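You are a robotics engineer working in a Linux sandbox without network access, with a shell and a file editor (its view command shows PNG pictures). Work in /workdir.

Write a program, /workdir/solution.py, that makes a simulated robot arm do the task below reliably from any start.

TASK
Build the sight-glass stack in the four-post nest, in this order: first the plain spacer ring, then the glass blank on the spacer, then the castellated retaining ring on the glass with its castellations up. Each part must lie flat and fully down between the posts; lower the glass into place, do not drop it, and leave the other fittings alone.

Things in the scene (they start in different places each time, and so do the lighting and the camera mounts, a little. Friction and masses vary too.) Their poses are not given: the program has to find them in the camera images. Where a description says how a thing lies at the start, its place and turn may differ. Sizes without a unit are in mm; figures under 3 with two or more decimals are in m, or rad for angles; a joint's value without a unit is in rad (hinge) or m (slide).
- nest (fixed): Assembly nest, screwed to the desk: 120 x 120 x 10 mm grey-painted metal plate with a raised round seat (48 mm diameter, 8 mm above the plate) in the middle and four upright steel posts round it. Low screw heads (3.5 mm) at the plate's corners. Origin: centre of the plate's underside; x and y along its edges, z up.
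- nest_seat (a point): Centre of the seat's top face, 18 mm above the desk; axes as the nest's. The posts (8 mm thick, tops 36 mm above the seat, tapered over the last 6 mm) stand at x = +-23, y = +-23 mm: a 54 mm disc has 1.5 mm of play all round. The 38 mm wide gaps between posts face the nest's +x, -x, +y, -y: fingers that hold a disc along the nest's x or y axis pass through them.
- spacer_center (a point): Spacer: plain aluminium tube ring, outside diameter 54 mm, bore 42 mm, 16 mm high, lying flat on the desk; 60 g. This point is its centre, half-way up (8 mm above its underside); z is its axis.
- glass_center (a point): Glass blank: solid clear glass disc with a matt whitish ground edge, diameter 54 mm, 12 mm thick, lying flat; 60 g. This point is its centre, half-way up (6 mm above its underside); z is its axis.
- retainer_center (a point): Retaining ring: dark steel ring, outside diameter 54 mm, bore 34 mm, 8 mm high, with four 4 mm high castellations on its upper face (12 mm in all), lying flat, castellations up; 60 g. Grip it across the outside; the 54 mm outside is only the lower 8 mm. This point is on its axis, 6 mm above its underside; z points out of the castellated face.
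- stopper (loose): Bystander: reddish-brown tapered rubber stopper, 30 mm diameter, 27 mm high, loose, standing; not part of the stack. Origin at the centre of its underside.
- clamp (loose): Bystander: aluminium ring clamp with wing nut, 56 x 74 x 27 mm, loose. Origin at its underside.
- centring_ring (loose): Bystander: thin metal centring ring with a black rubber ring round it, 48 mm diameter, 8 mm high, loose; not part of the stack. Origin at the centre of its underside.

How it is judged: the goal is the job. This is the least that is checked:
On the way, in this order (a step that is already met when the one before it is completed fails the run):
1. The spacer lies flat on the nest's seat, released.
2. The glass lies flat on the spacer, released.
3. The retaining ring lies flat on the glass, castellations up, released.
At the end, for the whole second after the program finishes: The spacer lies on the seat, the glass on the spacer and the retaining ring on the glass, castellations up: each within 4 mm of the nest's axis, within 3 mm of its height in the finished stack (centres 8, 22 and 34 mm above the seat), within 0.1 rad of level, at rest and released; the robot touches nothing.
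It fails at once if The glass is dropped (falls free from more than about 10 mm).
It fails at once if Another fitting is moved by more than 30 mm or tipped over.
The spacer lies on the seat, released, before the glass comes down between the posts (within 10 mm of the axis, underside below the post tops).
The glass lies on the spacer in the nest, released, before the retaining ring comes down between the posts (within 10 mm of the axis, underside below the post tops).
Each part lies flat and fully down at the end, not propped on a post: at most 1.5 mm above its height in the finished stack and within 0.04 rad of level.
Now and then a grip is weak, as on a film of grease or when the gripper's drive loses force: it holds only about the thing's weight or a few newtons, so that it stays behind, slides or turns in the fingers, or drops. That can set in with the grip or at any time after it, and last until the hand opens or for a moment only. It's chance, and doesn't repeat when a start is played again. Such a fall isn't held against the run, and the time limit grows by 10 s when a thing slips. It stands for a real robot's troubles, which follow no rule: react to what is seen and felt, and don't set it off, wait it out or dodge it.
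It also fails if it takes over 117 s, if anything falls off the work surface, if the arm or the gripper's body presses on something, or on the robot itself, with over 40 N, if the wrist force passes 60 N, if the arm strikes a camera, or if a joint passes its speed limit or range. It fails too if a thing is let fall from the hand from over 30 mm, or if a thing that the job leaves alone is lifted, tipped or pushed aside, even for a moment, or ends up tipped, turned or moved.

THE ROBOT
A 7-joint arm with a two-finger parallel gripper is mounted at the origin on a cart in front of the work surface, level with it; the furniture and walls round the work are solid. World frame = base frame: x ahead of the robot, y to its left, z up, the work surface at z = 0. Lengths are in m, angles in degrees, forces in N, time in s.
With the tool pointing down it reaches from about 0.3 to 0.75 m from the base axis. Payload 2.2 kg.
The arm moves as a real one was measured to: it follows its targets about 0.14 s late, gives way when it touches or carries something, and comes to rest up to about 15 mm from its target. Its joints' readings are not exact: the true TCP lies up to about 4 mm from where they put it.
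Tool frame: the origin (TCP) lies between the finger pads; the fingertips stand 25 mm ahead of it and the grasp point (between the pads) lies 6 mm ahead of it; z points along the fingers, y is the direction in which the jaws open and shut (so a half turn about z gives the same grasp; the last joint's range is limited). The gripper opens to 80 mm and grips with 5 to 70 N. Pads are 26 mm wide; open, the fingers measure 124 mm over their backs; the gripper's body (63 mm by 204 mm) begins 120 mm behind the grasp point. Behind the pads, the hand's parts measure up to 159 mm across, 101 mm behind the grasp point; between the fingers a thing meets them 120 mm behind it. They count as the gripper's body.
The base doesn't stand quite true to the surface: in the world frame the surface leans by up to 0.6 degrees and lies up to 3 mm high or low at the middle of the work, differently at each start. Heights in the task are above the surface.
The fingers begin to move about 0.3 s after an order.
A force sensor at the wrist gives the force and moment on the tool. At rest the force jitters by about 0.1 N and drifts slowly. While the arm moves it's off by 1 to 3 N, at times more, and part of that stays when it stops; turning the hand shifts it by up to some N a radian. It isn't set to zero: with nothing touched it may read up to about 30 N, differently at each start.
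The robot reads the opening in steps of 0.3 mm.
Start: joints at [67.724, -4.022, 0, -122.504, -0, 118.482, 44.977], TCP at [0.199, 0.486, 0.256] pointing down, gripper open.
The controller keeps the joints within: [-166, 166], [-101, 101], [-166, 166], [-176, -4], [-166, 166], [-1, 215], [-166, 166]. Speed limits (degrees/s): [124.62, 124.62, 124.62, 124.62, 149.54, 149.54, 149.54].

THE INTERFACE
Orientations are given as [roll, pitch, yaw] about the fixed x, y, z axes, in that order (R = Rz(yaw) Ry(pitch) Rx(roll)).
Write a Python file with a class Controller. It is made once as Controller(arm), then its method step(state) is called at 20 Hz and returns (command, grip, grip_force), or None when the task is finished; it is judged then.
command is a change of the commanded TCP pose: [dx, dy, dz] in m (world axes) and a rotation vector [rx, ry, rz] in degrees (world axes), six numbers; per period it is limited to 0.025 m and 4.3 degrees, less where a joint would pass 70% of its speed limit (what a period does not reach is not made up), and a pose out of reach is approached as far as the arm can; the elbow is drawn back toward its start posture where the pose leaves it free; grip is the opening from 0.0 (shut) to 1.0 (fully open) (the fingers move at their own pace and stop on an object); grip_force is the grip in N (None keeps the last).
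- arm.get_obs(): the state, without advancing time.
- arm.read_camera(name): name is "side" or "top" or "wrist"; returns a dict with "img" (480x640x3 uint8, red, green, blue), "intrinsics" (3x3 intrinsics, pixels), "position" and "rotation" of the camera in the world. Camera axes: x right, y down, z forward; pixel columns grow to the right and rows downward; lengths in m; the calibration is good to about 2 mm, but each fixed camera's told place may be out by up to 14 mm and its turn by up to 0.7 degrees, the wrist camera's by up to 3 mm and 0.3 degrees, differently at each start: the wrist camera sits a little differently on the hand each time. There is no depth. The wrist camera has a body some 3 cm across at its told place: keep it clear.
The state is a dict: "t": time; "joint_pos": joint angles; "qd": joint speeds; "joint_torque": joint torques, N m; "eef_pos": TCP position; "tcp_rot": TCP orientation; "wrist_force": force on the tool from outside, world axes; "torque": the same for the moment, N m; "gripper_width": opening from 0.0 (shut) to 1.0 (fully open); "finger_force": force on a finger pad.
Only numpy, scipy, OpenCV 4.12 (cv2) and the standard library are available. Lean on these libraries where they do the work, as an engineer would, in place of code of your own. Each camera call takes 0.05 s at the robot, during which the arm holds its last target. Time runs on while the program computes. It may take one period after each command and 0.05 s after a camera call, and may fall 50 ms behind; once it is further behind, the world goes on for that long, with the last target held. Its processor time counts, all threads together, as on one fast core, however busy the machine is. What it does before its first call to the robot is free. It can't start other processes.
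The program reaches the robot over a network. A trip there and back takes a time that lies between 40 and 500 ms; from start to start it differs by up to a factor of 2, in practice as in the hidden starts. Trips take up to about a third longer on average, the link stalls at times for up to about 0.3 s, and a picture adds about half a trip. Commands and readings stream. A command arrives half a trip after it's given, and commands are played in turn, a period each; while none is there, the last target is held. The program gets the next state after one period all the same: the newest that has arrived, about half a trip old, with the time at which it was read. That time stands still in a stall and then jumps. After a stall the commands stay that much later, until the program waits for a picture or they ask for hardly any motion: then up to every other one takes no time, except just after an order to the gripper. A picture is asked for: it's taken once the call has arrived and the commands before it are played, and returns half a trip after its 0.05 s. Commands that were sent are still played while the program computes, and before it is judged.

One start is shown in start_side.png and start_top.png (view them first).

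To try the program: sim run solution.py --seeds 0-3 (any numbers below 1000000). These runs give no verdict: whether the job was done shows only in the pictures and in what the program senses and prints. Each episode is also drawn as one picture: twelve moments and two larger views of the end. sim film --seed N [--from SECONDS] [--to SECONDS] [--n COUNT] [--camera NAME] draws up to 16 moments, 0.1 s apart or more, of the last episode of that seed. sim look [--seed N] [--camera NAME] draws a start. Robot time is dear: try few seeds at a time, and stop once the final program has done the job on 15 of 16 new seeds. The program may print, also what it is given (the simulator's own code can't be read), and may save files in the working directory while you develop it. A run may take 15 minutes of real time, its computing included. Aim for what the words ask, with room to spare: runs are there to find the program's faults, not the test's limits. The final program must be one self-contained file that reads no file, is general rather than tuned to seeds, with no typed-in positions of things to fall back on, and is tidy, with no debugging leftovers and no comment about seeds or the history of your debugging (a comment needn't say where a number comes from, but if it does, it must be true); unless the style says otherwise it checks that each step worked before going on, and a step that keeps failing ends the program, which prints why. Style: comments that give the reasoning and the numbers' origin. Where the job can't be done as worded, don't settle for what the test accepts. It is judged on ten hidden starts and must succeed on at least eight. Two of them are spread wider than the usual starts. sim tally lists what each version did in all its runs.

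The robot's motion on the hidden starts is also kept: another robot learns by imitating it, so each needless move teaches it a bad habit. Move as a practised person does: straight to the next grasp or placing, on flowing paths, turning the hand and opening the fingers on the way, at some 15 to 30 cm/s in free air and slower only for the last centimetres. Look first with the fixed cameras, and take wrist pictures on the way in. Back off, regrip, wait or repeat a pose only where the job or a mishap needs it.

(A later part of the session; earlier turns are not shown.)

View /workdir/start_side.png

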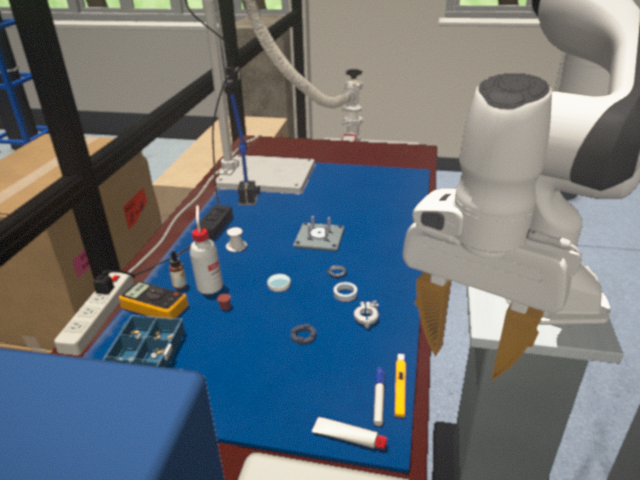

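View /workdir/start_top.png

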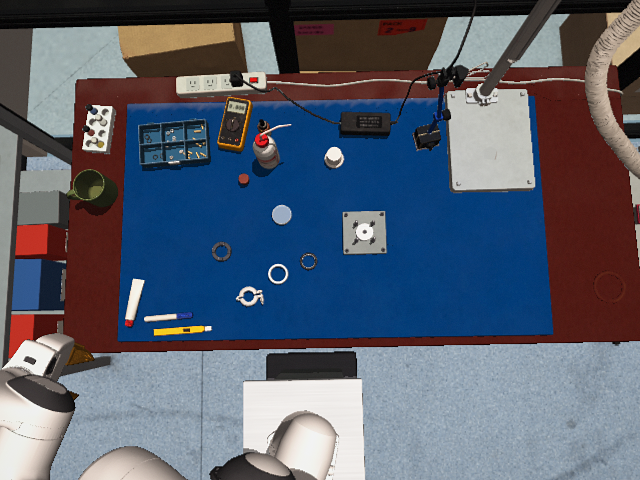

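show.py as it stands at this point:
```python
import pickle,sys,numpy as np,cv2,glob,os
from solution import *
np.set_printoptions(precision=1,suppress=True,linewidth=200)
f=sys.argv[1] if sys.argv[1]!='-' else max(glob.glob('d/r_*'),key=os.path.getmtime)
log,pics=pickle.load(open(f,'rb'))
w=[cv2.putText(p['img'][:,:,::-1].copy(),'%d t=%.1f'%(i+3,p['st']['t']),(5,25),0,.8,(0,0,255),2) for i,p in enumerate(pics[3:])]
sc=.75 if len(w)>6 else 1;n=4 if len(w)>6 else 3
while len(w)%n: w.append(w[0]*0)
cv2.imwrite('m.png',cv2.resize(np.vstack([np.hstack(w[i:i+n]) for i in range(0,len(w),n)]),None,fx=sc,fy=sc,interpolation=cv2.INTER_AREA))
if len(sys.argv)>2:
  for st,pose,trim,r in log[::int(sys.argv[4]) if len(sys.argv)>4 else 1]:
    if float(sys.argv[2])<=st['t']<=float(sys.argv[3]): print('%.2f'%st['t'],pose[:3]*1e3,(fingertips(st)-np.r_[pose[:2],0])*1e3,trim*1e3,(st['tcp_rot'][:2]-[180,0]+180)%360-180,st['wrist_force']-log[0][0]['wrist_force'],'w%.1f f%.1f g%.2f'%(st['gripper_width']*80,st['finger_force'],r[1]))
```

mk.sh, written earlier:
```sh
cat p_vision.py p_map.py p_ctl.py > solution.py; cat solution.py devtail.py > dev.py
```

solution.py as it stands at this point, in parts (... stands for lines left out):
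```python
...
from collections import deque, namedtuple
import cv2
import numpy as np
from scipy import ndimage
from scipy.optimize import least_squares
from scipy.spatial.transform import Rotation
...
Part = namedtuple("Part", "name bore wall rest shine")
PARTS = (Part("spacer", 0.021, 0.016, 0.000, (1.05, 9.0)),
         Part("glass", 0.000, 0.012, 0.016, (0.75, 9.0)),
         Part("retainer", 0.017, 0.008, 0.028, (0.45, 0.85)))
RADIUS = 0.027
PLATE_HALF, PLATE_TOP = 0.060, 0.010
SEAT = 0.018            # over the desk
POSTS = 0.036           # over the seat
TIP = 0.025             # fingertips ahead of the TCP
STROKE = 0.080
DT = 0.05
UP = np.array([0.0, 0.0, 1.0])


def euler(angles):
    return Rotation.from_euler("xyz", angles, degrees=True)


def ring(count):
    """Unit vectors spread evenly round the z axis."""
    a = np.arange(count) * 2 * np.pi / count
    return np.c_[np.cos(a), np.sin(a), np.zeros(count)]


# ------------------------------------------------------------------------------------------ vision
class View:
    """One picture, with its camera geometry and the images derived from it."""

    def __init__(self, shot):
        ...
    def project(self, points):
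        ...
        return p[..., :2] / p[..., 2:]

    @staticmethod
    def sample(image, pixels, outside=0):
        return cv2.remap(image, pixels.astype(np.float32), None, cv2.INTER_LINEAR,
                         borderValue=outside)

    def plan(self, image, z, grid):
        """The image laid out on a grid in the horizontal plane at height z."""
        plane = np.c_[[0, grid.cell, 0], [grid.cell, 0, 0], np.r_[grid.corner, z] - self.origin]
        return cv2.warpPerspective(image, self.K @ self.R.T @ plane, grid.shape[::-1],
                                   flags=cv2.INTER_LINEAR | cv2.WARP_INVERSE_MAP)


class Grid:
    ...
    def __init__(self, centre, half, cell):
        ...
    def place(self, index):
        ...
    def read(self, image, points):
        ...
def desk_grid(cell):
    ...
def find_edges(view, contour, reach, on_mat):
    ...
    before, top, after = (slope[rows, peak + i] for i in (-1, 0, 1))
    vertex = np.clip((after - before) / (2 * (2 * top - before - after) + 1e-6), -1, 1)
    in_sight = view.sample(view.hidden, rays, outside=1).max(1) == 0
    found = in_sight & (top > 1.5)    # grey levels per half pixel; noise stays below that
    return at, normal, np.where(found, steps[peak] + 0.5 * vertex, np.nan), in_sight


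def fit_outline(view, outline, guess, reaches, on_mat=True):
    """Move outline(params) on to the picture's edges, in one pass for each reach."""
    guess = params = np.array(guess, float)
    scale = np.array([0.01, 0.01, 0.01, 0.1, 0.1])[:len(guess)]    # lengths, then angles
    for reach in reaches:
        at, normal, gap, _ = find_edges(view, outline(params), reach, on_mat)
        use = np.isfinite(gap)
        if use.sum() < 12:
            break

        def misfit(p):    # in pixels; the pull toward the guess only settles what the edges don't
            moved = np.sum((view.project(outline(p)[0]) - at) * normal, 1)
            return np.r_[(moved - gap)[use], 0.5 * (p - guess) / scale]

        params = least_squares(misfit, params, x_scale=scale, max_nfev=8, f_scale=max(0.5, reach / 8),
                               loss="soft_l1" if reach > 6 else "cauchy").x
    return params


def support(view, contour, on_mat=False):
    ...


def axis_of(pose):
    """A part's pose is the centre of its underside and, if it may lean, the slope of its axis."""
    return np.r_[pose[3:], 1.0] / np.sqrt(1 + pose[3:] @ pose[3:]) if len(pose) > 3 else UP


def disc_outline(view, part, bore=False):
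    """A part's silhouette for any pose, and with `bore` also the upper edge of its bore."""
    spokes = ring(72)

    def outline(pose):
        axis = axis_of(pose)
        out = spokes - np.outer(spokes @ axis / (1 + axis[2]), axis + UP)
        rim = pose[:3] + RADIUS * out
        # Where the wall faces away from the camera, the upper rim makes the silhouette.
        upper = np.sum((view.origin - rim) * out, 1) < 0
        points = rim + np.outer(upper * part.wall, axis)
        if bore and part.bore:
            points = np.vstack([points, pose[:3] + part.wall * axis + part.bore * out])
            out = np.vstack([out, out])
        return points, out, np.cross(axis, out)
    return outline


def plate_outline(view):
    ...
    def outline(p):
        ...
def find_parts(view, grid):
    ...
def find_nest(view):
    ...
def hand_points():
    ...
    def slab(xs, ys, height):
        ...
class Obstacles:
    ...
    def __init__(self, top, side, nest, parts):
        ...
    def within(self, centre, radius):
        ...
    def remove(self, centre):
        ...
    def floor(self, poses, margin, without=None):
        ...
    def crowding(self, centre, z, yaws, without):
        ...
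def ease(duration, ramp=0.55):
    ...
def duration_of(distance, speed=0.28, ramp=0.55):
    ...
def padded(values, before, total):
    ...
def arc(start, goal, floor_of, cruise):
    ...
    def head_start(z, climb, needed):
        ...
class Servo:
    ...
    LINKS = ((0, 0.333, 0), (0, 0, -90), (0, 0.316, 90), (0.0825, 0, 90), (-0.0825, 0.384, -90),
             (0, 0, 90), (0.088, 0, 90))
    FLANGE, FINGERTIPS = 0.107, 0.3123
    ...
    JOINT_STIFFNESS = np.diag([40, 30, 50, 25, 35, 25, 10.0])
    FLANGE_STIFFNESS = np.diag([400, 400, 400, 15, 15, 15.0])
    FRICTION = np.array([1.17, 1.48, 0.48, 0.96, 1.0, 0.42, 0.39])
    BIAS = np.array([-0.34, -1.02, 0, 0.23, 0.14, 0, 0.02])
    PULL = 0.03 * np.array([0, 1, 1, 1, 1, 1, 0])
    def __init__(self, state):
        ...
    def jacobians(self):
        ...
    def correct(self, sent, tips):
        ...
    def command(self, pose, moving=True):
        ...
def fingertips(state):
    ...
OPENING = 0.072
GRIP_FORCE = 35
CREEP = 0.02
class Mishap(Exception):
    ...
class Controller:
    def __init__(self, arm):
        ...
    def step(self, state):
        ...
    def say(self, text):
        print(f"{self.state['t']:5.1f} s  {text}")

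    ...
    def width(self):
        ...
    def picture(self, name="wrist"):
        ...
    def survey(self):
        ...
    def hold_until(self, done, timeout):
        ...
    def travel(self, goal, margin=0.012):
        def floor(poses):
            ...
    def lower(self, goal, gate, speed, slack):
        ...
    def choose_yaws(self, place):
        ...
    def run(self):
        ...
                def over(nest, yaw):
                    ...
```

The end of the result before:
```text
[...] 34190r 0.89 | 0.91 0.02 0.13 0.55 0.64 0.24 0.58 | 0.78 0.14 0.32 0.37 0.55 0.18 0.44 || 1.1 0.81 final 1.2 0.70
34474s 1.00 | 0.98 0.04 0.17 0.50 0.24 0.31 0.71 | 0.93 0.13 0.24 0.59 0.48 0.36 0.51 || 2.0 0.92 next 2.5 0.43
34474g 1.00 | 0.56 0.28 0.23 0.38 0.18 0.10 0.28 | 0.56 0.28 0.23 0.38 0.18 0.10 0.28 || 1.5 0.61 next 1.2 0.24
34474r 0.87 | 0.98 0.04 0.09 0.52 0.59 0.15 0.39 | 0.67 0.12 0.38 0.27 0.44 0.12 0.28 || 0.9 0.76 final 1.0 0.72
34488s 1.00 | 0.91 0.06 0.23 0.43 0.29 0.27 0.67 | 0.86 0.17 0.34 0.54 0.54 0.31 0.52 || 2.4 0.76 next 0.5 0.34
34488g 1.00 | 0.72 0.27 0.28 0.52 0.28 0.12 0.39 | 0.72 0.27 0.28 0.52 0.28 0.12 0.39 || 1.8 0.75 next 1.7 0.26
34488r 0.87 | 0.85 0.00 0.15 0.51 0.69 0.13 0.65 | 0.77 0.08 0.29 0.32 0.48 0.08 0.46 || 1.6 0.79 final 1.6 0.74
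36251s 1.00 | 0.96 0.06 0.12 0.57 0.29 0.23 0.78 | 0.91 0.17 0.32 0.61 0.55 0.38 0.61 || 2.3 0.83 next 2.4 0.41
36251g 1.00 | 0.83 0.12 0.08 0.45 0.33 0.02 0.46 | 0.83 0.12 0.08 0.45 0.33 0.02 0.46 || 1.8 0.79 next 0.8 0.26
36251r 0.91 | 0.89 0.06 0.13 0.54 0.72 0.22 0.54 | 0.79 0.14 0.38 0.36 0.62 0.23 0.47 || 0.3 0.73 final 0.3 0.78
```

```bash
cd /workdir; python3 - <<'E'
import pickle,glob,cv2,numpy as np
rows=[]
for f,k in (('33266',2),('34474_218576',1),('33213',2)):
    log,pics=pickle.load(open(glob.glob('d/r_'+f+'*')[0],'rb'))
    rows.append(np.hstack([cv2.resize(pics[j+4*k]['img'][215:385,230:440,::-1],None,fx=3,fy=3,interpolation=cv2.INTER_CUBIC) for j in (4,5,6)]))
cv2.imwrite('m2.png',np.vstack(rows))
E
python3 show.py d/r_33266* 26.8 31.5 2
```

View /workdir/m2.png

```text
26.89 [637.   -4.2   5.2] [-1.5  2.9  5.2] [ 0. -0.] [ 0.1 -0.2] [-1.3 -0.1  3.1] w71.9 f1.5 g0.00
27.01 [637.   -4.2   5.2] [-1.5  2.9  5. ] [ 0. -0.] [ 0.1 -0.2] [-1.8 -0.3  4.2] w71.9 f2.3 g0.00
27.12 [637.   -4.2   5.3] [1.  1.7 4.8] [ 0. -0.] [-0.3 -0.4] [ 0.8 -1.7  5.1] w64.5 f2.1 g0.00
27.77 [637.   -4.2   8.4] [3.  1.1 5. ] [ 0. -0.] [-0.6 -0.5] [-0.4 -0.3  0.9] w49.2 f12.1 g0.00
27.82 [636.   -6.1  18.3] [4.  3.  4.9] [ 0. -0.] [-0.6 -0.5] [-0.1 -0.5  1.8] w50.5 f7.0 g0.00
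27.93 [632.4 -12.9  35. ] [7.6 9.8 5. ] [ 0. -0.] [-0.6 -0.5] [-0.1 -0.6  1.7] w50.5 f6.6 g0.00
28.03 [625.5 -26.   54.4] [14.6 22.9  5. ] [ 0. -0.] [-0.6 -0.5] [-0.2 -0.6  1.7] w50.5 f6.6 g0.00
28.12 [615.4 -44.9  71.1] [24.5 41.8  4.9] [ 0. -0.] [-0.6 -0.5] [ 0.3 -0.4  1.7] w50.5 f6.5 g0.00
28.26 [603.6 -67.3  81.1] [34.  64.   6.3] [ 0. -0.] [-0.2 -0.3] [ 0.4 -0.1 -1.4] w50.2 f6.5 g0.00
28.34 [591.4 -90.3  84.1] [43.9 85.7 11.2] [ 0. -0.] [ 0.1 -0. ] [ 0.4  0.6 -2.8] w45.5 f35.0 g0.00
28.44 [ 579.5 -112.7   84.2] [ 54.5 103.6  23. ] [ 0. -0.] [0.3 0.1] [ 0.2  0.5 -1.9] w45.5 f35.0 g0.00
28.56 [ 569.5 -131.6   84.2] [ 61.3 109.8  43.7] [ 0. -0.] [0.3 0.1] [ 0.2 -1.2 -2.2] w45.5 f35.0 g0.00
28.67 [ 562.6 -144.7   84.2] [ 60.8 102.6  64.6] [ 0. -0.] [0.2 0. ] [ 0.9 -0.9 -1.7] w45.5 f35.0 g0.00
28.72 [ 559.  -151.4   84.2] [59.5 97.7 72.8] [ 0. -0.] [ 0.1 -0. ] [ 0.3 -1.  -1.8] w45.5 f35.0 g0.00
28.77 [ 558.  -153.4   84.2] [55.2 87.3 79.3] [ 0. -0.] [-0.1 -0.1] [ 0.3 -1.  -0.7] w45.5 f35.0 g0.00
28.93 [ 558.  -153.4   83.5] [33.5 49.1 87.3] [ 0. -0.] [-0.1 -0.1] [-1.2 -1.   0.4] w45.5 f35.0 g0.00
29.73 [ 558.5 -153.8   79.7] [-1.9 -2.  82.2] [ 0. -0.] [ 0.1 -0.1] [ 0.3 -0.5 -0.9] w45.5 f35.0 g0.00
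29.79 [ 559.6 -154.5   74.7] [-3.  -1.3 82.2] [ 0. -0.] [ 0.1 -0.1] [ 0.3 -0.5 -1. ] w45.5 f35.0 g0.00
29.93 [ 560.1 -154.8   69.7] [-3.6 -1.  82.2] [ 0. -0.] [ 0.1 -0.1] [ 0.3 -0.4 -0.9] w45.5 f35.0 g0.00
30.00 [ 560.2 -154.8   64.7] [-3.6 -1.  82.2] [ 0. -0.] [ 0.1 -0.1] [ 0.1 -0.7 -0.9] w45.5 f35.0 g0.00
30.09 [ 560.2 -154.8   59.9] [-3.6 -0.8 81.9] [ 0. -0.] [ 0.1 -0.1] [ 0.2 -0.2 -0.9] w45.5 f35.0 g0.00
30.23 [ 560.2 -154.8   56.3] [-2.9 -0.1 79.4] [0.6 0.6] [ 0.  -0.1] [-0.1 -0.4 -0.4] w45.5 f35.0 g0.00
30.32 [ 560.2 -154.8   53.7] [-2.2  0.2 75.3] [1.  0.5] [ 0.  -0.1] [ 0.4  0.2 -0.8] w45.5 f35.0 g0.00
30.43 [ 560.2 -154.8   51.6] [-1.7  0.3 69. ] [1.3 0.2] [ 0.  -0.1] [ 0.  -0.1  0. ] w45.5 f35.0 g0.00
30.52 [ 560.2 -154.8   49.6] [-1.4  0.4 64. ] [ 1.4 -0.1] [ 0.1 -0.1] [-0.1 -0.  -1.2] w45.5 f35.0 g0.00
30.56 [ 560.2 -154.8   47.6] [-1.3  0.4 61.6] [ 1.3 -0.2] [ 0.1 -0.1] [-0.8  0.3 -1. ] w45.5 f35.0 g0.00
30.73 [ 560.2 -154.8   45.6] [-0.9  0.8 53.8] [ 1.3 -0.2] [ 0.1 -0. ] [ 0.  -0.4 -1.1] w45.5 f35.0 g0.00
30.81 [ 560.2 -154.8   43.6] [-0.2  0.6 53.2] [ 1.3 -0.2] [ 0. -0.] [-0.7 -0.5  2.9] w45.5 f35.0 g0.00
30.93 [ 560.2 -154.8   53.3] [ 0.2  0.6 53.3] [ 1.3 -0.2] [-0.1 -0.1] [-0.6 -0.5  2.2] w45.5 f35.0 g0.90
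31.03 [ 560.2 -154.8   53.3] [ 0.4  0.5 53.2] [ 1.3 -0.2] [-0.1 -0.1] [-0.9 -0.3  3.5] w45.5 f35.0 g0.90
31.12 [ 560.2 -154.8   53.3] [ 0.7  0.4 53.1] [ 1.3 -0.2] [-0.2 -0.1] [-0.8 -0.1  4.3] w45.5 f35.0 g0.90
31.23 [ 560.2 -154.8   53.3] [ 0.9  0.4 53.1] [ 1.3 -0.2] [-0.2 -0.1] [-1.3 -0.   5.6] w45.5 f35.0 g0.90
31.30 [ 560.2 -154.8   53.3] [ 0.9  0.4 53.1] [ 1.3 -0.2] [-0.2 -0.1] [-1.4  0.1  5.6] w45.5 f35.0 g0.90
31.40 [ 560.2 -154.8   53.4] [ 1.   0.4 53.1] [ 1.3 -0.2] [-0.2 -0.1] [-1.4  0.2  5.2] w45.5 f35.0 g0.90
```

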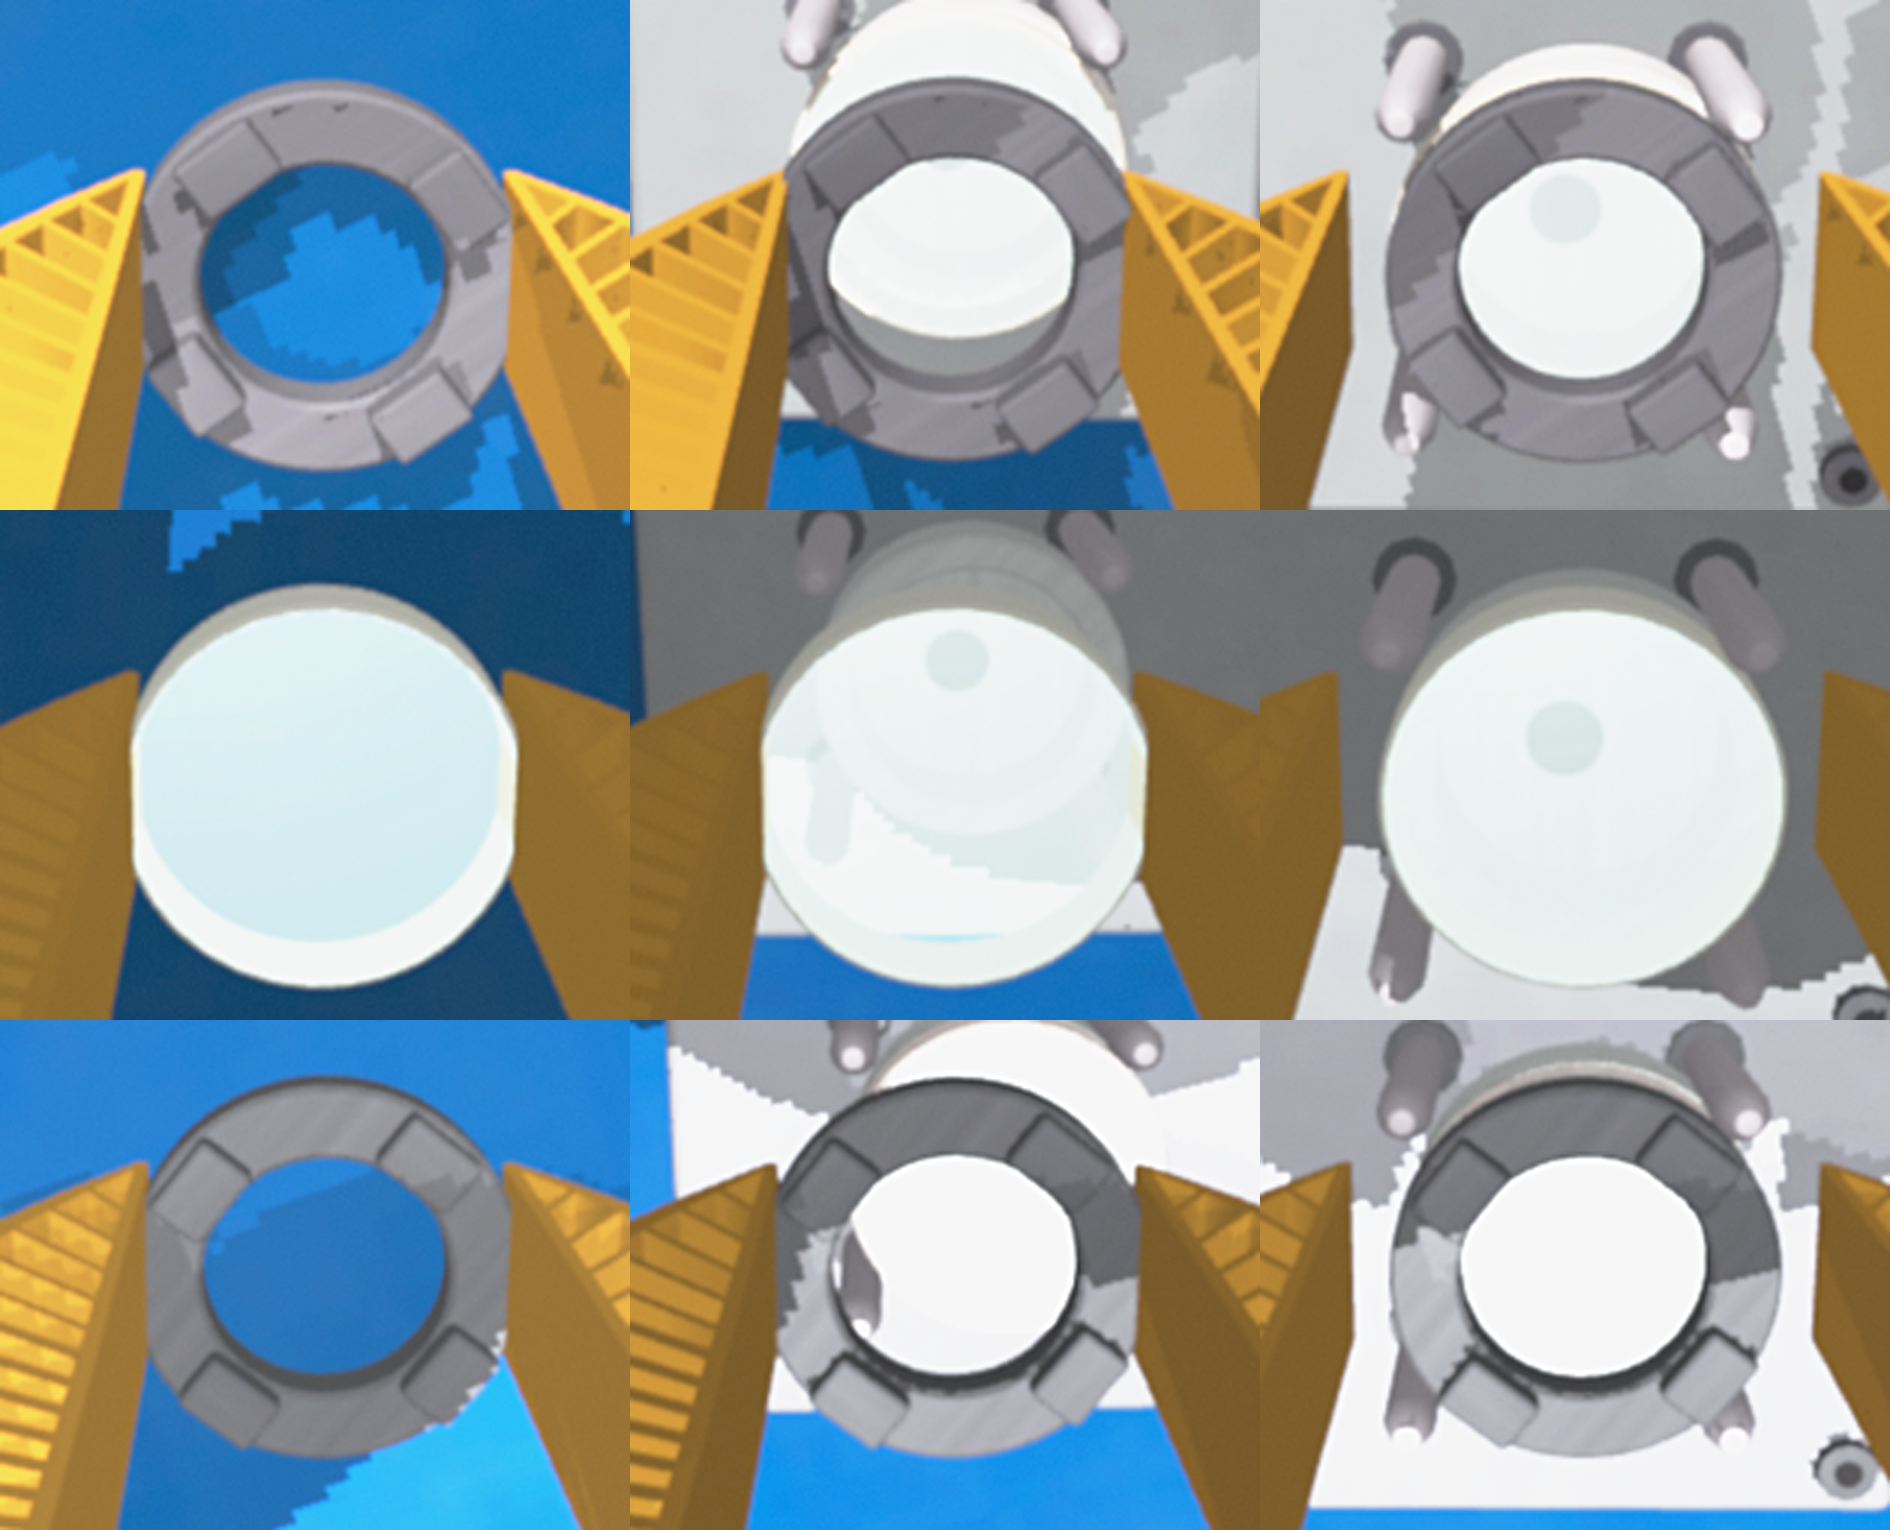

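```bash
cd /workdir; python3 - <<'E'
s=open('p_vision.py').read()
s=s.replace('''def fit_outline(view, outline, guess, reaches, on_mat=True):
    """Move outline(params) on to the picture's edges, in one pass for each reach."""
    guess = params = np.array(guess, float)
    scale = np.array([0.01, 0.01, 0.01, 0.1, 0.1])[:len(guess)]    # lengths, then angles
''','''def fit_outline(view, outline, guess, reaches, on_mat=True, lengths=3):
    """Move outline(params) on to the picture's edges, in one pass for each reach.

    The first `lengths` parameters are lengths, the others angles.
    """
    guess = params = np.array(guess, float)
    scale = np.where(np.arange(len(guess)) < lengths, 0.01, 0.1)
''')
s=s.replace('''def disc_outline(view, part, bore=False):
    """A part's silhouette for any pose, and with `bore` also the upper edge of its bore."""''','''def disc_outline(view, part, inner=False):
    """A part's silhouette for any pose; with `inner`, also its bore's upper edge, or the glass's."""''')
s=s.replace('''        if bore and part.bore:
            points = np.vstack([points, pose[:3] + part.wall * axis + part.bore * out])''','''        if inner:
            points = np.vstack([points, pose[:3] + part.wall * axis + (part.bore or RADIUS) * out])''')
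s=s.replace('''    def plan(self''','''    def hide(self, points):
        """Leave what lies inside these points' outline out of all further measurements."""
        hull = cv2.convexHull(self.project(points).astype(np.int32))
        cv2.fillConvexPoly(self.hidden, hull, 1)
        cv2.polylines(self.hidden, [hull], True, 1, 9)

    def plan(self''')
s+='''

def measure_nest(view, guess):
    """The nest's pose from a wrist picture, given a guess good to 15 mm; None if it doesn't fit."""
    outline = plate_outline(view)
    nest = fit_outline(view, outline, guess, (30, 8, 3))
    return nest if support(view, outline(nest), on_mat=True) > 0.6 else None


def measure_flat(view, part, guess):
    """Where a part lies flat on the mat, given a guess good to 5 mm; None if it doesn't fit."""
    outline = disc_outline(view, part)
    pose = fit_outline(view, outline, guess, (14, 3))
    return pose if support(view, outline(pose), on_mat=True) > 0.7 else None


def looks_seated(view, part, nest):
    """Whether the part is seen level, at its height in the stack and between the posts."""
    outline, z = disc_outline(view, part, inner=True), nest[2] + SEAT + part.rest
    xy = fit_outline(view, lambda p: outline(np.r_[p, z]), nest[:2], (5, 3), on_mat=False)
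    # In sample pictures the support was over 0.6 with the part there, and under 0.45 without it.
    return np.linalg.norm(xy - nest[:2]) < 0.004 and support(view, outline(np.r_[xy, z])) > 0.55


def find_crooked(view, part, centre, nest):
    return None
'''
open('p_vision.py','w').write(s)
s=open('p_map.py').read()
s=s.replace("    return max(abs(distance) / speed + ramp, 0) if abs(distance) > speed * ramp \\\n        else max(2 * np.sqrt(abs(distance) * ramp / speed), 0.2)","    cruising = abs(distance) / speed\n    return max(cruising + ramp if cruising > ramp else 2 * np.sqrt(cruising * ramp), 0.2)")
open('p_map.py','w').write(s)
E
cat > p_ctl.py <<'E'


# ----------------------------------------------------------------------------------------- the job
class Mishap(Exception):
    """A step went wrong in a way that may be put right."""


class GiveUp(Exception):
    """The job can't be finished."""


def pointing_down(yaw):
    return Rotation.from_euler("xyz", [np.pi, 0, yaw])


def hand_pose(point, offset, yaw):
    """The pose that brings a point fixed in the hand, at `offset` from the fingertips, to `point`."""
    return np.r_[point[:3] - pointing_down(yaw).apply(offset), yaw]


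class Controller:
    """The job is one generator, which yields a command for each period."""

    def __init__(self, arm):
        self.arm, self.state = arm, None
        self.opening, self.force = STROKE, GRIP_FORCE
        self.desk = 0.0           # fingertip height at the last touch of the desk
        self.centred = None       # a centred part's underside from the fingertips, as the camera sees it
        self.held = None          # the same for the part now in the hand
        self.last_seen = None     # where the part was last known to be
        self.nest = None          # the nest's pose as the wrist camera last measured it
        self.job = self.run()

    def step(self, state):
        self.state = state
        command = next(self.job, None)
        return None if command is None else (command, self.opening / STROKE, self.force)

    def run(self):
        try:
            self.survey()
            for part in PARTS:
                yield from self.stack(part)
            self.say("done: the stack is built")
        except GiveUp as reason:
            self.say(f"stopped: {reason}")

    def stack(self, part):
        for attempt in range(ATTEMPTS):
            try:
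                if not (attempt and (yield from self.recover(part))):
                    yield from self.pick(part)
                    yield from self.place(part)
                self.say(f"the {part.name} is seated")
                return
            except Mishap as mishap:
                self.say(f"{part.name}: {mishap}")
            if self.state["t"] > LATEST_RETRY:
                raise GiveUp(f"no time is left for another try at the {part.name}")
        raise GiveUp(f"the {part.name} failed {ATTEMPTS} times")

    def say(self, text):
        print(f"{self.state['t']:5.1f} s  {text}")

    # ---- sensing

    @property
    def width(self):
        return self.state["gripper_width"] * STROKE

    def gripping(self):
        """The pads sink in by 2 to 5 mm each, so a held part reads 44 to 54 mm."""
        return self.opening == 0 and 0.038 < self.width < 0.058

    def picture(self, name="wrist"):
        view = View(self.arm.read_camera(name))
        self.state = self.arm.get_obs()
        return view

    def hand_in(self, view):
        """The fingertips' place and the hand's turn at the very moment of a wrist picture."""
        turn = Rotation.from_matrix(view.R) * self.mount_turn.inv()
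        return view.origin - turn.apply(self.mount), turn

    def survey(self):
        top, side, wrist = self.picture("top"), self.picture("side"), self.picture()
        turn = euler(self.state["tcp_rot"]).inv()    # the arm is at rest, so picture and state agree
        self.mount = turn.apply(wrist.origin - fingertips(self.state))
        self.mount_turn = turn * Rotation.from_matrix(wrist.R)
        self.servo = Servo(self.state)
        self.rough_nest = find_nest(top)
        self.places = find_parts(top, desk_grid(0.002))
        missing = [part.name for part in PARTS if not self.places[part]]
        if missing or self.rough_nest is None:
            raise GiveUp(f"the top camera doesn't show the {(missing + ['nest'])[0]}")
        self.map = Obstacles(top, side, self.rough_nest, [self.places[part][0] for part in PARTS])

    def nest_guess(self):
        if self.nest is not None:
            return self.nest
        return self.rough_nest + np.r_[self.map.offset, self.desk, 0]

    def nest_in(self, view):
        nest = measure_nest(view, self.nest_guess())
        self.nest = self.nest if nest is None else nest
        return nest

    # ---- moving

    def wait(self, seconds, until=lambda: False):
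        for _ in range(round(seconds / DT)):
            if until():
                return
            yield self.servo.command(self.servo.pose)

    def follow(self, path):
        """Play a path; if the part leaves the fingers on the way, brake and report it."""
        for pose in path:
            step = pose - self.servo.pose
            self.servo.trim *= 0.9
            yield self.servo.command(pose)
            if self.held is not None and not self.gripping():
                self.held, self.opening = None, STROKE
                for share in np.linspace(0.85, 0.1, 6):
                    yield self.servo.command(self.servo.pose + share * step * [1, 1, step[2] > 0, 1])
                raise Mishap("it slipped out of the fingers")
            if self.held is not None and self.width > 0.044:
                self.last_seen = fingertips(self.state)[:2]

    def travel(self, goal, margin=0.012):
        """Go to a pose, or as near above it as keeps `margin` round the hand and 10 mm under it."""
        def floor(poses):
            return self.desk + np.maximum(self.map.floor(poses, margin), 0.01) + 0.01

        goal = np.array(goal)
        goal[2] = max(goal[2], floor(goal[None])[0])
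        yield from self.follow(arc(self.servo.pose, goal, floor, self.desk + CRUISE))

    def rise(self, z):
        start = self.servo.pose
        yield from self.follow(start + np.outer(ease(duration_of(z - start[2])), [0, 0, z - start[2], 0]))

    def lower(self, goal, gate, speed, press=0.016, on_the_way=None):
        """Go down until something stops the hand; returns by how much that was above the goal.

        The sideways part of the move is over before the fingertips pass the height `gate`. The
        target goes at most `press` below the goal; the arm gives about 1 N for each millimetre.
        """
        start, zero = self.servo.pose.copy(), self.state["wrist_force"][2]
        across = ease(max(duration_of(np.linalg.norm(goal[:2] - start[:2]), 0.1, 0.3),
                          duration_of(goal[3] - start[3], 1.0, 0.3), 0.4), 0.3)
        sent, recent = [], deque(maxlen=4)
        z, velocity, waited = start[2], 0.0, 0.0
        while waited < 1.0:    # longer than the link's delay and the arm's lag together
            tips, push = fingertips(self.state), self.state["wrist_force"][2] - zero
            above = tips[2] - goal[2]
            recent.append((self.state["t"], tips[2]))
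            stalled = recent[0][1] - tips[2] < 0.006 * (recent[-1][0] - recent[0][0])
            # Motion alone shifts the force by up to 3 N, so a touch also needs the hand to stand
            # still. Higher up it takes more, to let the posts' tapers guide the part in.
            if push > 18 or (stalled and push > (2.5 if above < SLACK else 10)) or above < -2 * SLACK:
                break
            if self.held is not None:
                if not self.gripping():
                    break
                if sent and tips[2] > gate:
                    self.servo.correct(sent, tips)

            wanted = np.clip(CREEP + 3 * (z - goal[2] - SLACK), CREEP, speed)
            if z < goal[2] - SLACK:    # the touch is on its way over the link; don't press hard
                wanted = CREEP / 2
            if len(sent) < len(across):
                wanted = min(wanted, max(z - gate, 0) / ((len(across) - len(sent)) * DT))
            velocity = min(wanted, velocity + 0.3 * DT)
            z = max(z - velocity * DT, goal[2] - press)
            waited += DT * (z == goal[2] - press)
            pose = start + (goal - start) * across[min(len(sent), len(across) - 1)]
            pose[2] = z
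            if on_the_way:
                on_the_way(z - goal[2])
            yield self.servo.command(pose)
            sent.append(self.servo.trimmed[:3])
        # Take the pressure off; friction keeps the arm where it is.
        yield self.servo.command(np.r_[self.servo.pose[:2], tips[2], self.servo.pose[3]], moving=False)
        return above

    def release(self):
        """The fingers start 0.3 s after the order and need 0.2 s more to stand clear."""
        self.held, self.opening = None, OPENING
        yield from self.wait(0.55)

    # ---- the steps

    def choose_yaws(self, place):
        """Yaws for the grasp and for the nest that leave the hand room, with little turning."""
        nest = self.nest_guess()
        slots = nest[3] + np.pi / 2 * np.arange(-4, 5)    # the fingers pass between the posts
        yaws = np.r_[slots, np.radians(np.arange(-180, 270, 5))]
        grasp = (self.map.crowding(place, 0.0, yaws, RADIUS + 0.008)
                 + 0.9 * np.abs(yaws - self.servo.pose[3]))    # rather turn with the hand empty
        placing = self.map.crowding(nest[:2], SEAT, slots, 0.045) + 0.3 * np.abs(slots)
        cost = grasp[:, None] + np.abs(yaws[:, None] - slots) + placing
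        i, j = np.unravel_index(cost.argmin(), cost.shape)
        return yaws[i], slots[j]

    def pick(self, part):
        """Take a part from the desk, with the fingertips level with its underside.

        The retainer offers only 8 mm to hold, and the desk's height is unsure by as much, so the
        fingertips find the desk by touch.
        """
        # Until the wrist camera has seen a part, the layout may be out by 3 cm.
        first = self.centred is None
        self.opening, self.force = OPENING, GRIP_FORCE
        for rough in self.places[part]:
            place = self.last_seen = rough + self.map.offset
            yaw, self.slot = self.choose_yaws(place)
            yield from self.travel(np.r_[place, self.desk + (0.07 if first else 0.048), yaw],
                                   margin=0.035 if first else 0.012)
            view = self.picture()
            near = find_parts(view, Grid(place, (0.08, 0.08), 0.002))[part]
            near = [xy for xy in near if np.linalg.norm(xy - place) < 0.045]
            seen = measure_flat(view, part, np.r_[near[0], self.desk]) if near else None
            if seen is not None:
                break
        else:
            raise Mishap("it isn't where it was expected")
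        self.map.offset = seen[:2] - rough
        self.map.remove(seen[:2])
        self.places[part], self.last_seen = [rough], seen[:2]

        def close_in_time(above):    # the fingers start 0.3 s late, by when the desk is reached
            if above < -0.001:
                self.opening = 0

        goal = hand_pose(seen - GLARE * UP, [0, 0, 0] if first else self.centred, yaw)
        above = yield from self.lower(goal, goal[2] + 0.03, 0.12, on_the_way=close_in_time)
        if above > 0.006:
            self.opening = OPENING
            yield from self.rise(goal[2] + 0.048)
            raise Mishap("a finger came down on something")
        self.opening = 0
        yield from self.wait(1.5, lambda: self.width < OPENING - 0.005)

        # Measure the part in the hand now, while the mat is behind it.
        view = self.picture()
        tips, turn = self.hand_in(view)
        seen = measure_flat(view, part, np.r_[seen[:2], tips[2]])
        yield from self.wait(1.0, lambda: self.state["finger_force"] > GRIP_FORCE / 2)
        if seen is None or not self.gripping():
            raise Mishap("the grasp missed")
        self.desk = tips[2]
        held = turn.inv().apply(seen - tips)
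        if first:
            self.centred = held * [0, 1, 1] + GLARE * UP
        # Its distance is known better from the touch than from its size in the picture.
        sight = held - self.mount
        self.held = self.mount + sight * (self.centred[2] - self.mount[2]) / sight[2]
        self.say(f"DBG pick above {1e3*above:.1f} held {np.round(1e3*held,1)} yaw {np.degrees([yaw,self.slot]).round()} f {self.state['finger_force']:.1f}")

    def check_hold(self, view, part):
        """See whether the part has slid or turned between the pads since the grasp."""
        tips, turn = self.hand_in(view)
        shape = disc_outline(view, part, inner=True)

        def outline(p):    # the pads leave it free to move in x and z, and to pitch
            axis = turn.apply([np.sin(p[2]), 0, -np.cos(p[2])])
            middle = tips + turn.apply([p[0], self.held[1], p[1] - part.wall / 2])
            return shape(np.r_[middle - axis * part.wall / 2, axis[:2] / axis[2]])

        pose = np.r_[self.held[0], self.held[2], 0.0]
        score = support(view, outline(pose))
        dbg = score
        if score < 0.7:    # believe another pose only if it explains the picture clearly better
            fits = [fit_outline(view, outline, pose + [0, 0.002, pitch], (8, 3), False, lengths=2)
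                    for pitch in (0, -0.4, 0.4)]
            scores = [support(view, outline(fit)) for fit in fits]
            if max(scores) > score + 0.15:
                pose, score = fits[np.argmax(scores)], max(scores)
        self.say(f"DBG hold {dbg:.2f} {score:.2f} {np.round([1e3*(pose[0]-self.held[0]),1e3*(pose[1]-self.held[2]),np.degrees(pose[2])],1)}")
        if score < 0.35 or abs(pose[2]) > 0.14:
            raise Mishap("it has turned in the fingers")
        self.held = np.r_[pose[0], self.held[1], pose[1]]
        view.hide(outline(pose)[0])

    def place(self, part):
        """Carry the held part to the nest, lower it on to the stack and let go."""
        # 25 mm over the posts is enough descent for the trim to settle before the part is at them.
        over = (SEAT + POSTS + 0.025) * UP
        yield from self.travel(hand_pose(self.nest_guess()[:3] + over, self.held, self.slot))
        # The part and the nest are measured by one camera in one pose, so its errors cancel.
        view = self.picture()
        if not self.gripping():
            raise Mishap("it slipped out of the fingers")
        self.check_hold(view, part)
        nest = self.nest_in(view)
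        if nest is None:
            raise Mishap("the nest can't be made out")
        yaw = self.slot + (nest[3] - self.slot + np.pi / 4) % (np.pi / 2) - np.pi / 4
        goal = hand_pose(nest[:3] + (SEAT + part.rest) * UP, self.held, yaw)
        self.last_seen = nest[:2]
        above = yield from self.lower(goal, goal[2] - part.rest + POSTS, 0.05)
        self.say(f"DBG place above {1e3*above:.1f} err {np.round(1e3*(fingertips(self.state)-goal[:3])[:2],1)} w {self.width*1e3:.1f} f {self.state['finger_force']:.1f}")
        if not self.gripping():
            raise Mishap("it slipped out of the fingers")
        # Still held and stopped at its height in the stack, it is fully down. Else look first.
        if abs(above) > 0.002 and not looks_seated(self.picture(), part, nest):
            raise Mishap(f"it stopped {1000 * above:+.0f} mm from its height in the stack")
        yield from self.release()
        if part is PARTS[-1]:    # nothing comes after it, whose height would vouch for it
            yield from self.rise(nest[2] + over[2])
            view = self.picture()
            if not looks_seated(view, part, nest):
                raise Mishap("it doesn't look seated")

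    # ---- putting things right

    def recover(self, part):
        """Get the part flat on the mat with its place known; True if it proves to be seated."""
        for _ in range(2):
            if self.held is not None and self.gripping():
                yield from self.lay_down(part)
            self.held, self.opening = None, STROKE
            yield from self.wait(1.0, lambda: self.width > 0.06)

            # Look from high up, with the hand set back so that the fingers don't hide the place.
            yaw = self.servo.pose[3]
            yield from self.travel(hand_pose(np.r_[self.last_seen, self.desk + 0.12], [0.04, 0, 0], yaw))
            view = self.picture()
            nest = None
            if np.linalg.norm(self.last_seen - self.nest_guess()[:2]) < 0.12:
                nest = self.nest_in(view)
                if nest is not None and looks_seated(view, part, nest):
                    return True
            for xy in find_parts(view, Grid(self.last_seen, (0.22, 0.22), 0.002))[part]:
                seen = measure_flat(view, part, np.r_[xy, self.desk])
                if seen is not None and abs(seen[2] - self.desk) < 0.012:
                    self.places[part] = [seen[:2] - self.map.offset]
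                    return False
            crooked = find_crooked(view, part, np.r_[self.last_seen, self.desk], nest)
            if crooked is None:
                break
            yield from self.fish_out(part, crooked)

        raise GiveUp("lost")
        # It has rolled out of sight: clear the top camera's view and look for it there.
        yield from self.travel(np.r_[0.25, np.copysign(0.35, self.servo.pose[1]), 0.15,
                                     np.copysign(1.0, self.servo.pose[1])])
        self.places[part] = find_parts(self.picture("top"), desk_grid(0.002))[part]
        if not self.places[part]:
            raise GiveUp(f"the {part.name} is nowhere to be seen lying flat")
        return False

    def lay_down(self, part):
        """Put a badly held part back where it came from, where the desk sets it level again."""
        place = self.places[part][0] + self.map.offset
        yaw = self.choose_yaws(place)[0]
        yield from self.travel(np.r_[place, self.desk + 0.05, yaw])
        self.force = 8    # loose enough to pivot between the pads as it meets the desk
        self.last_seen = place
        yield from self.lower(np.r_[place, self.desk, yaw], self.desk + 0.04, 0.05)
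        yield from self.release()
E
python3 - <<'E'
s=open('/workdir/p_vision.py').read()
s=s.replace('''UP = np.array([0.0, 0.0, 1.0])
''','''UP = np.array([0.0, 0.0, 1.0])

# ----------------------------------------------------------------------------------------- choices
OPENING = 0.072         # 9 mm each side: the camera's 4 mm and the arm's 3 mm, and still slim
GRIP_FORCE = 30         # carries the 10 N of a push on a post; more only squashes the pads
CRUISE = 0.075          # fingertips over the desk in travel: 2 cm over the posts
CREEP = 0.02            # m/s at a touch; with 0.6 s of delay that presses with under 10 N
SLACK = 0.004           # how far the height of a touch may be from the one seen
GLARE = 0.001           # bright parts look this much nearer than they are, as touches showed
ATTEMPTS = 5            # for each part
LATEST_RETRY = 95       # s; a retry takes about 20 s of the 117 s allowed
''')
open('/workdir/p_vision.py','w').write(s)
E
cat > inject.py <<'E'


_B2=Controller
class Controller(_B2):
    """test only: lets go of the part at a chosen point"""
    def __init__(s,arm):
        super().__init__(arm);s._todo=list(PLAN);s._n=0;s._part=None
    def place(s,part):
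        s._part=part
        yield from super().place(part)
    def lay_down(s,part):
        s._part=None
        yield from super().lay_down(part)
    def step(s,st):
        r=super().step(st)
        if r is None: return r
        if s.held is not None and s._part and s._todo and s._todo[0][0]==PARTS.index(s._part) and not s._n:
            d=np.linalg.norm(s.servo.pose[:2]-s.nest_guess()[:2])
            if d<s._todo[0][1]: print('inject',s._todo.pop(0),st['t']); s._n=4
        if s._n: s._n-=1; return r[0],.72,r[2]
        return r
E
cat > drop.sh <<'E'
(cat solution.py devtail.py; echo "PLAN=$2"; cat inject.py) > dev_drop.py; sim run dev_drop.py --seeds $1
E
sh mk.sh; sh drop.sh 12 "[(0,.3),(0,9),(1,.2),(2,.2),(2,.002)]"; python3 show.py -
```

```text
seed 12: ran (34.8 s, 0.07 s of it while the program computed)
  peaks (forces smoothed over 0.04 s; joint_speed as a share of its limit): {'wrist_N': 12.52, 'joint_speed': 0.3}
  printed:
      7.8 s  DBG pick above -3.5 held [-1.1 -0.7 -2.8] yaw [68. 68.] f 31.3
    inject (0, 0.3) 7.125
    inject (0, 9) 8.025
      9.5 s  spacer: it slipped out of the fingers
     16.4 s  DBG pick above -1.6 held [-0.2 -0.7 -2.9] yaw [68. 68.] f 31.0
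     18.5 s  DBG hold 0.89 0.89 [0. 0. 0.]
     20.5 s  DBG place above 0.8 err [ 0.3 -0.5] w 50.2 f 30.0
     21.1 s  the spacer is seated
     27.4 s  DBG pick above -0.9 held [ 0.5 -0.6 -2. ] yaw [68. 68.] f 30.9
    inject (1, 0.2) 29.0833
     31.0 s  glass: it slipped out of the fingers
     33.3 s  stopped: lost
    saved /workdir/d/r_32299_219504.pkl
seed 12 drawn, picture: /workdir/pics/film_11_12.png
1 run
```

View /workdir/m.png

View /workdir/pics/film_11_12.png

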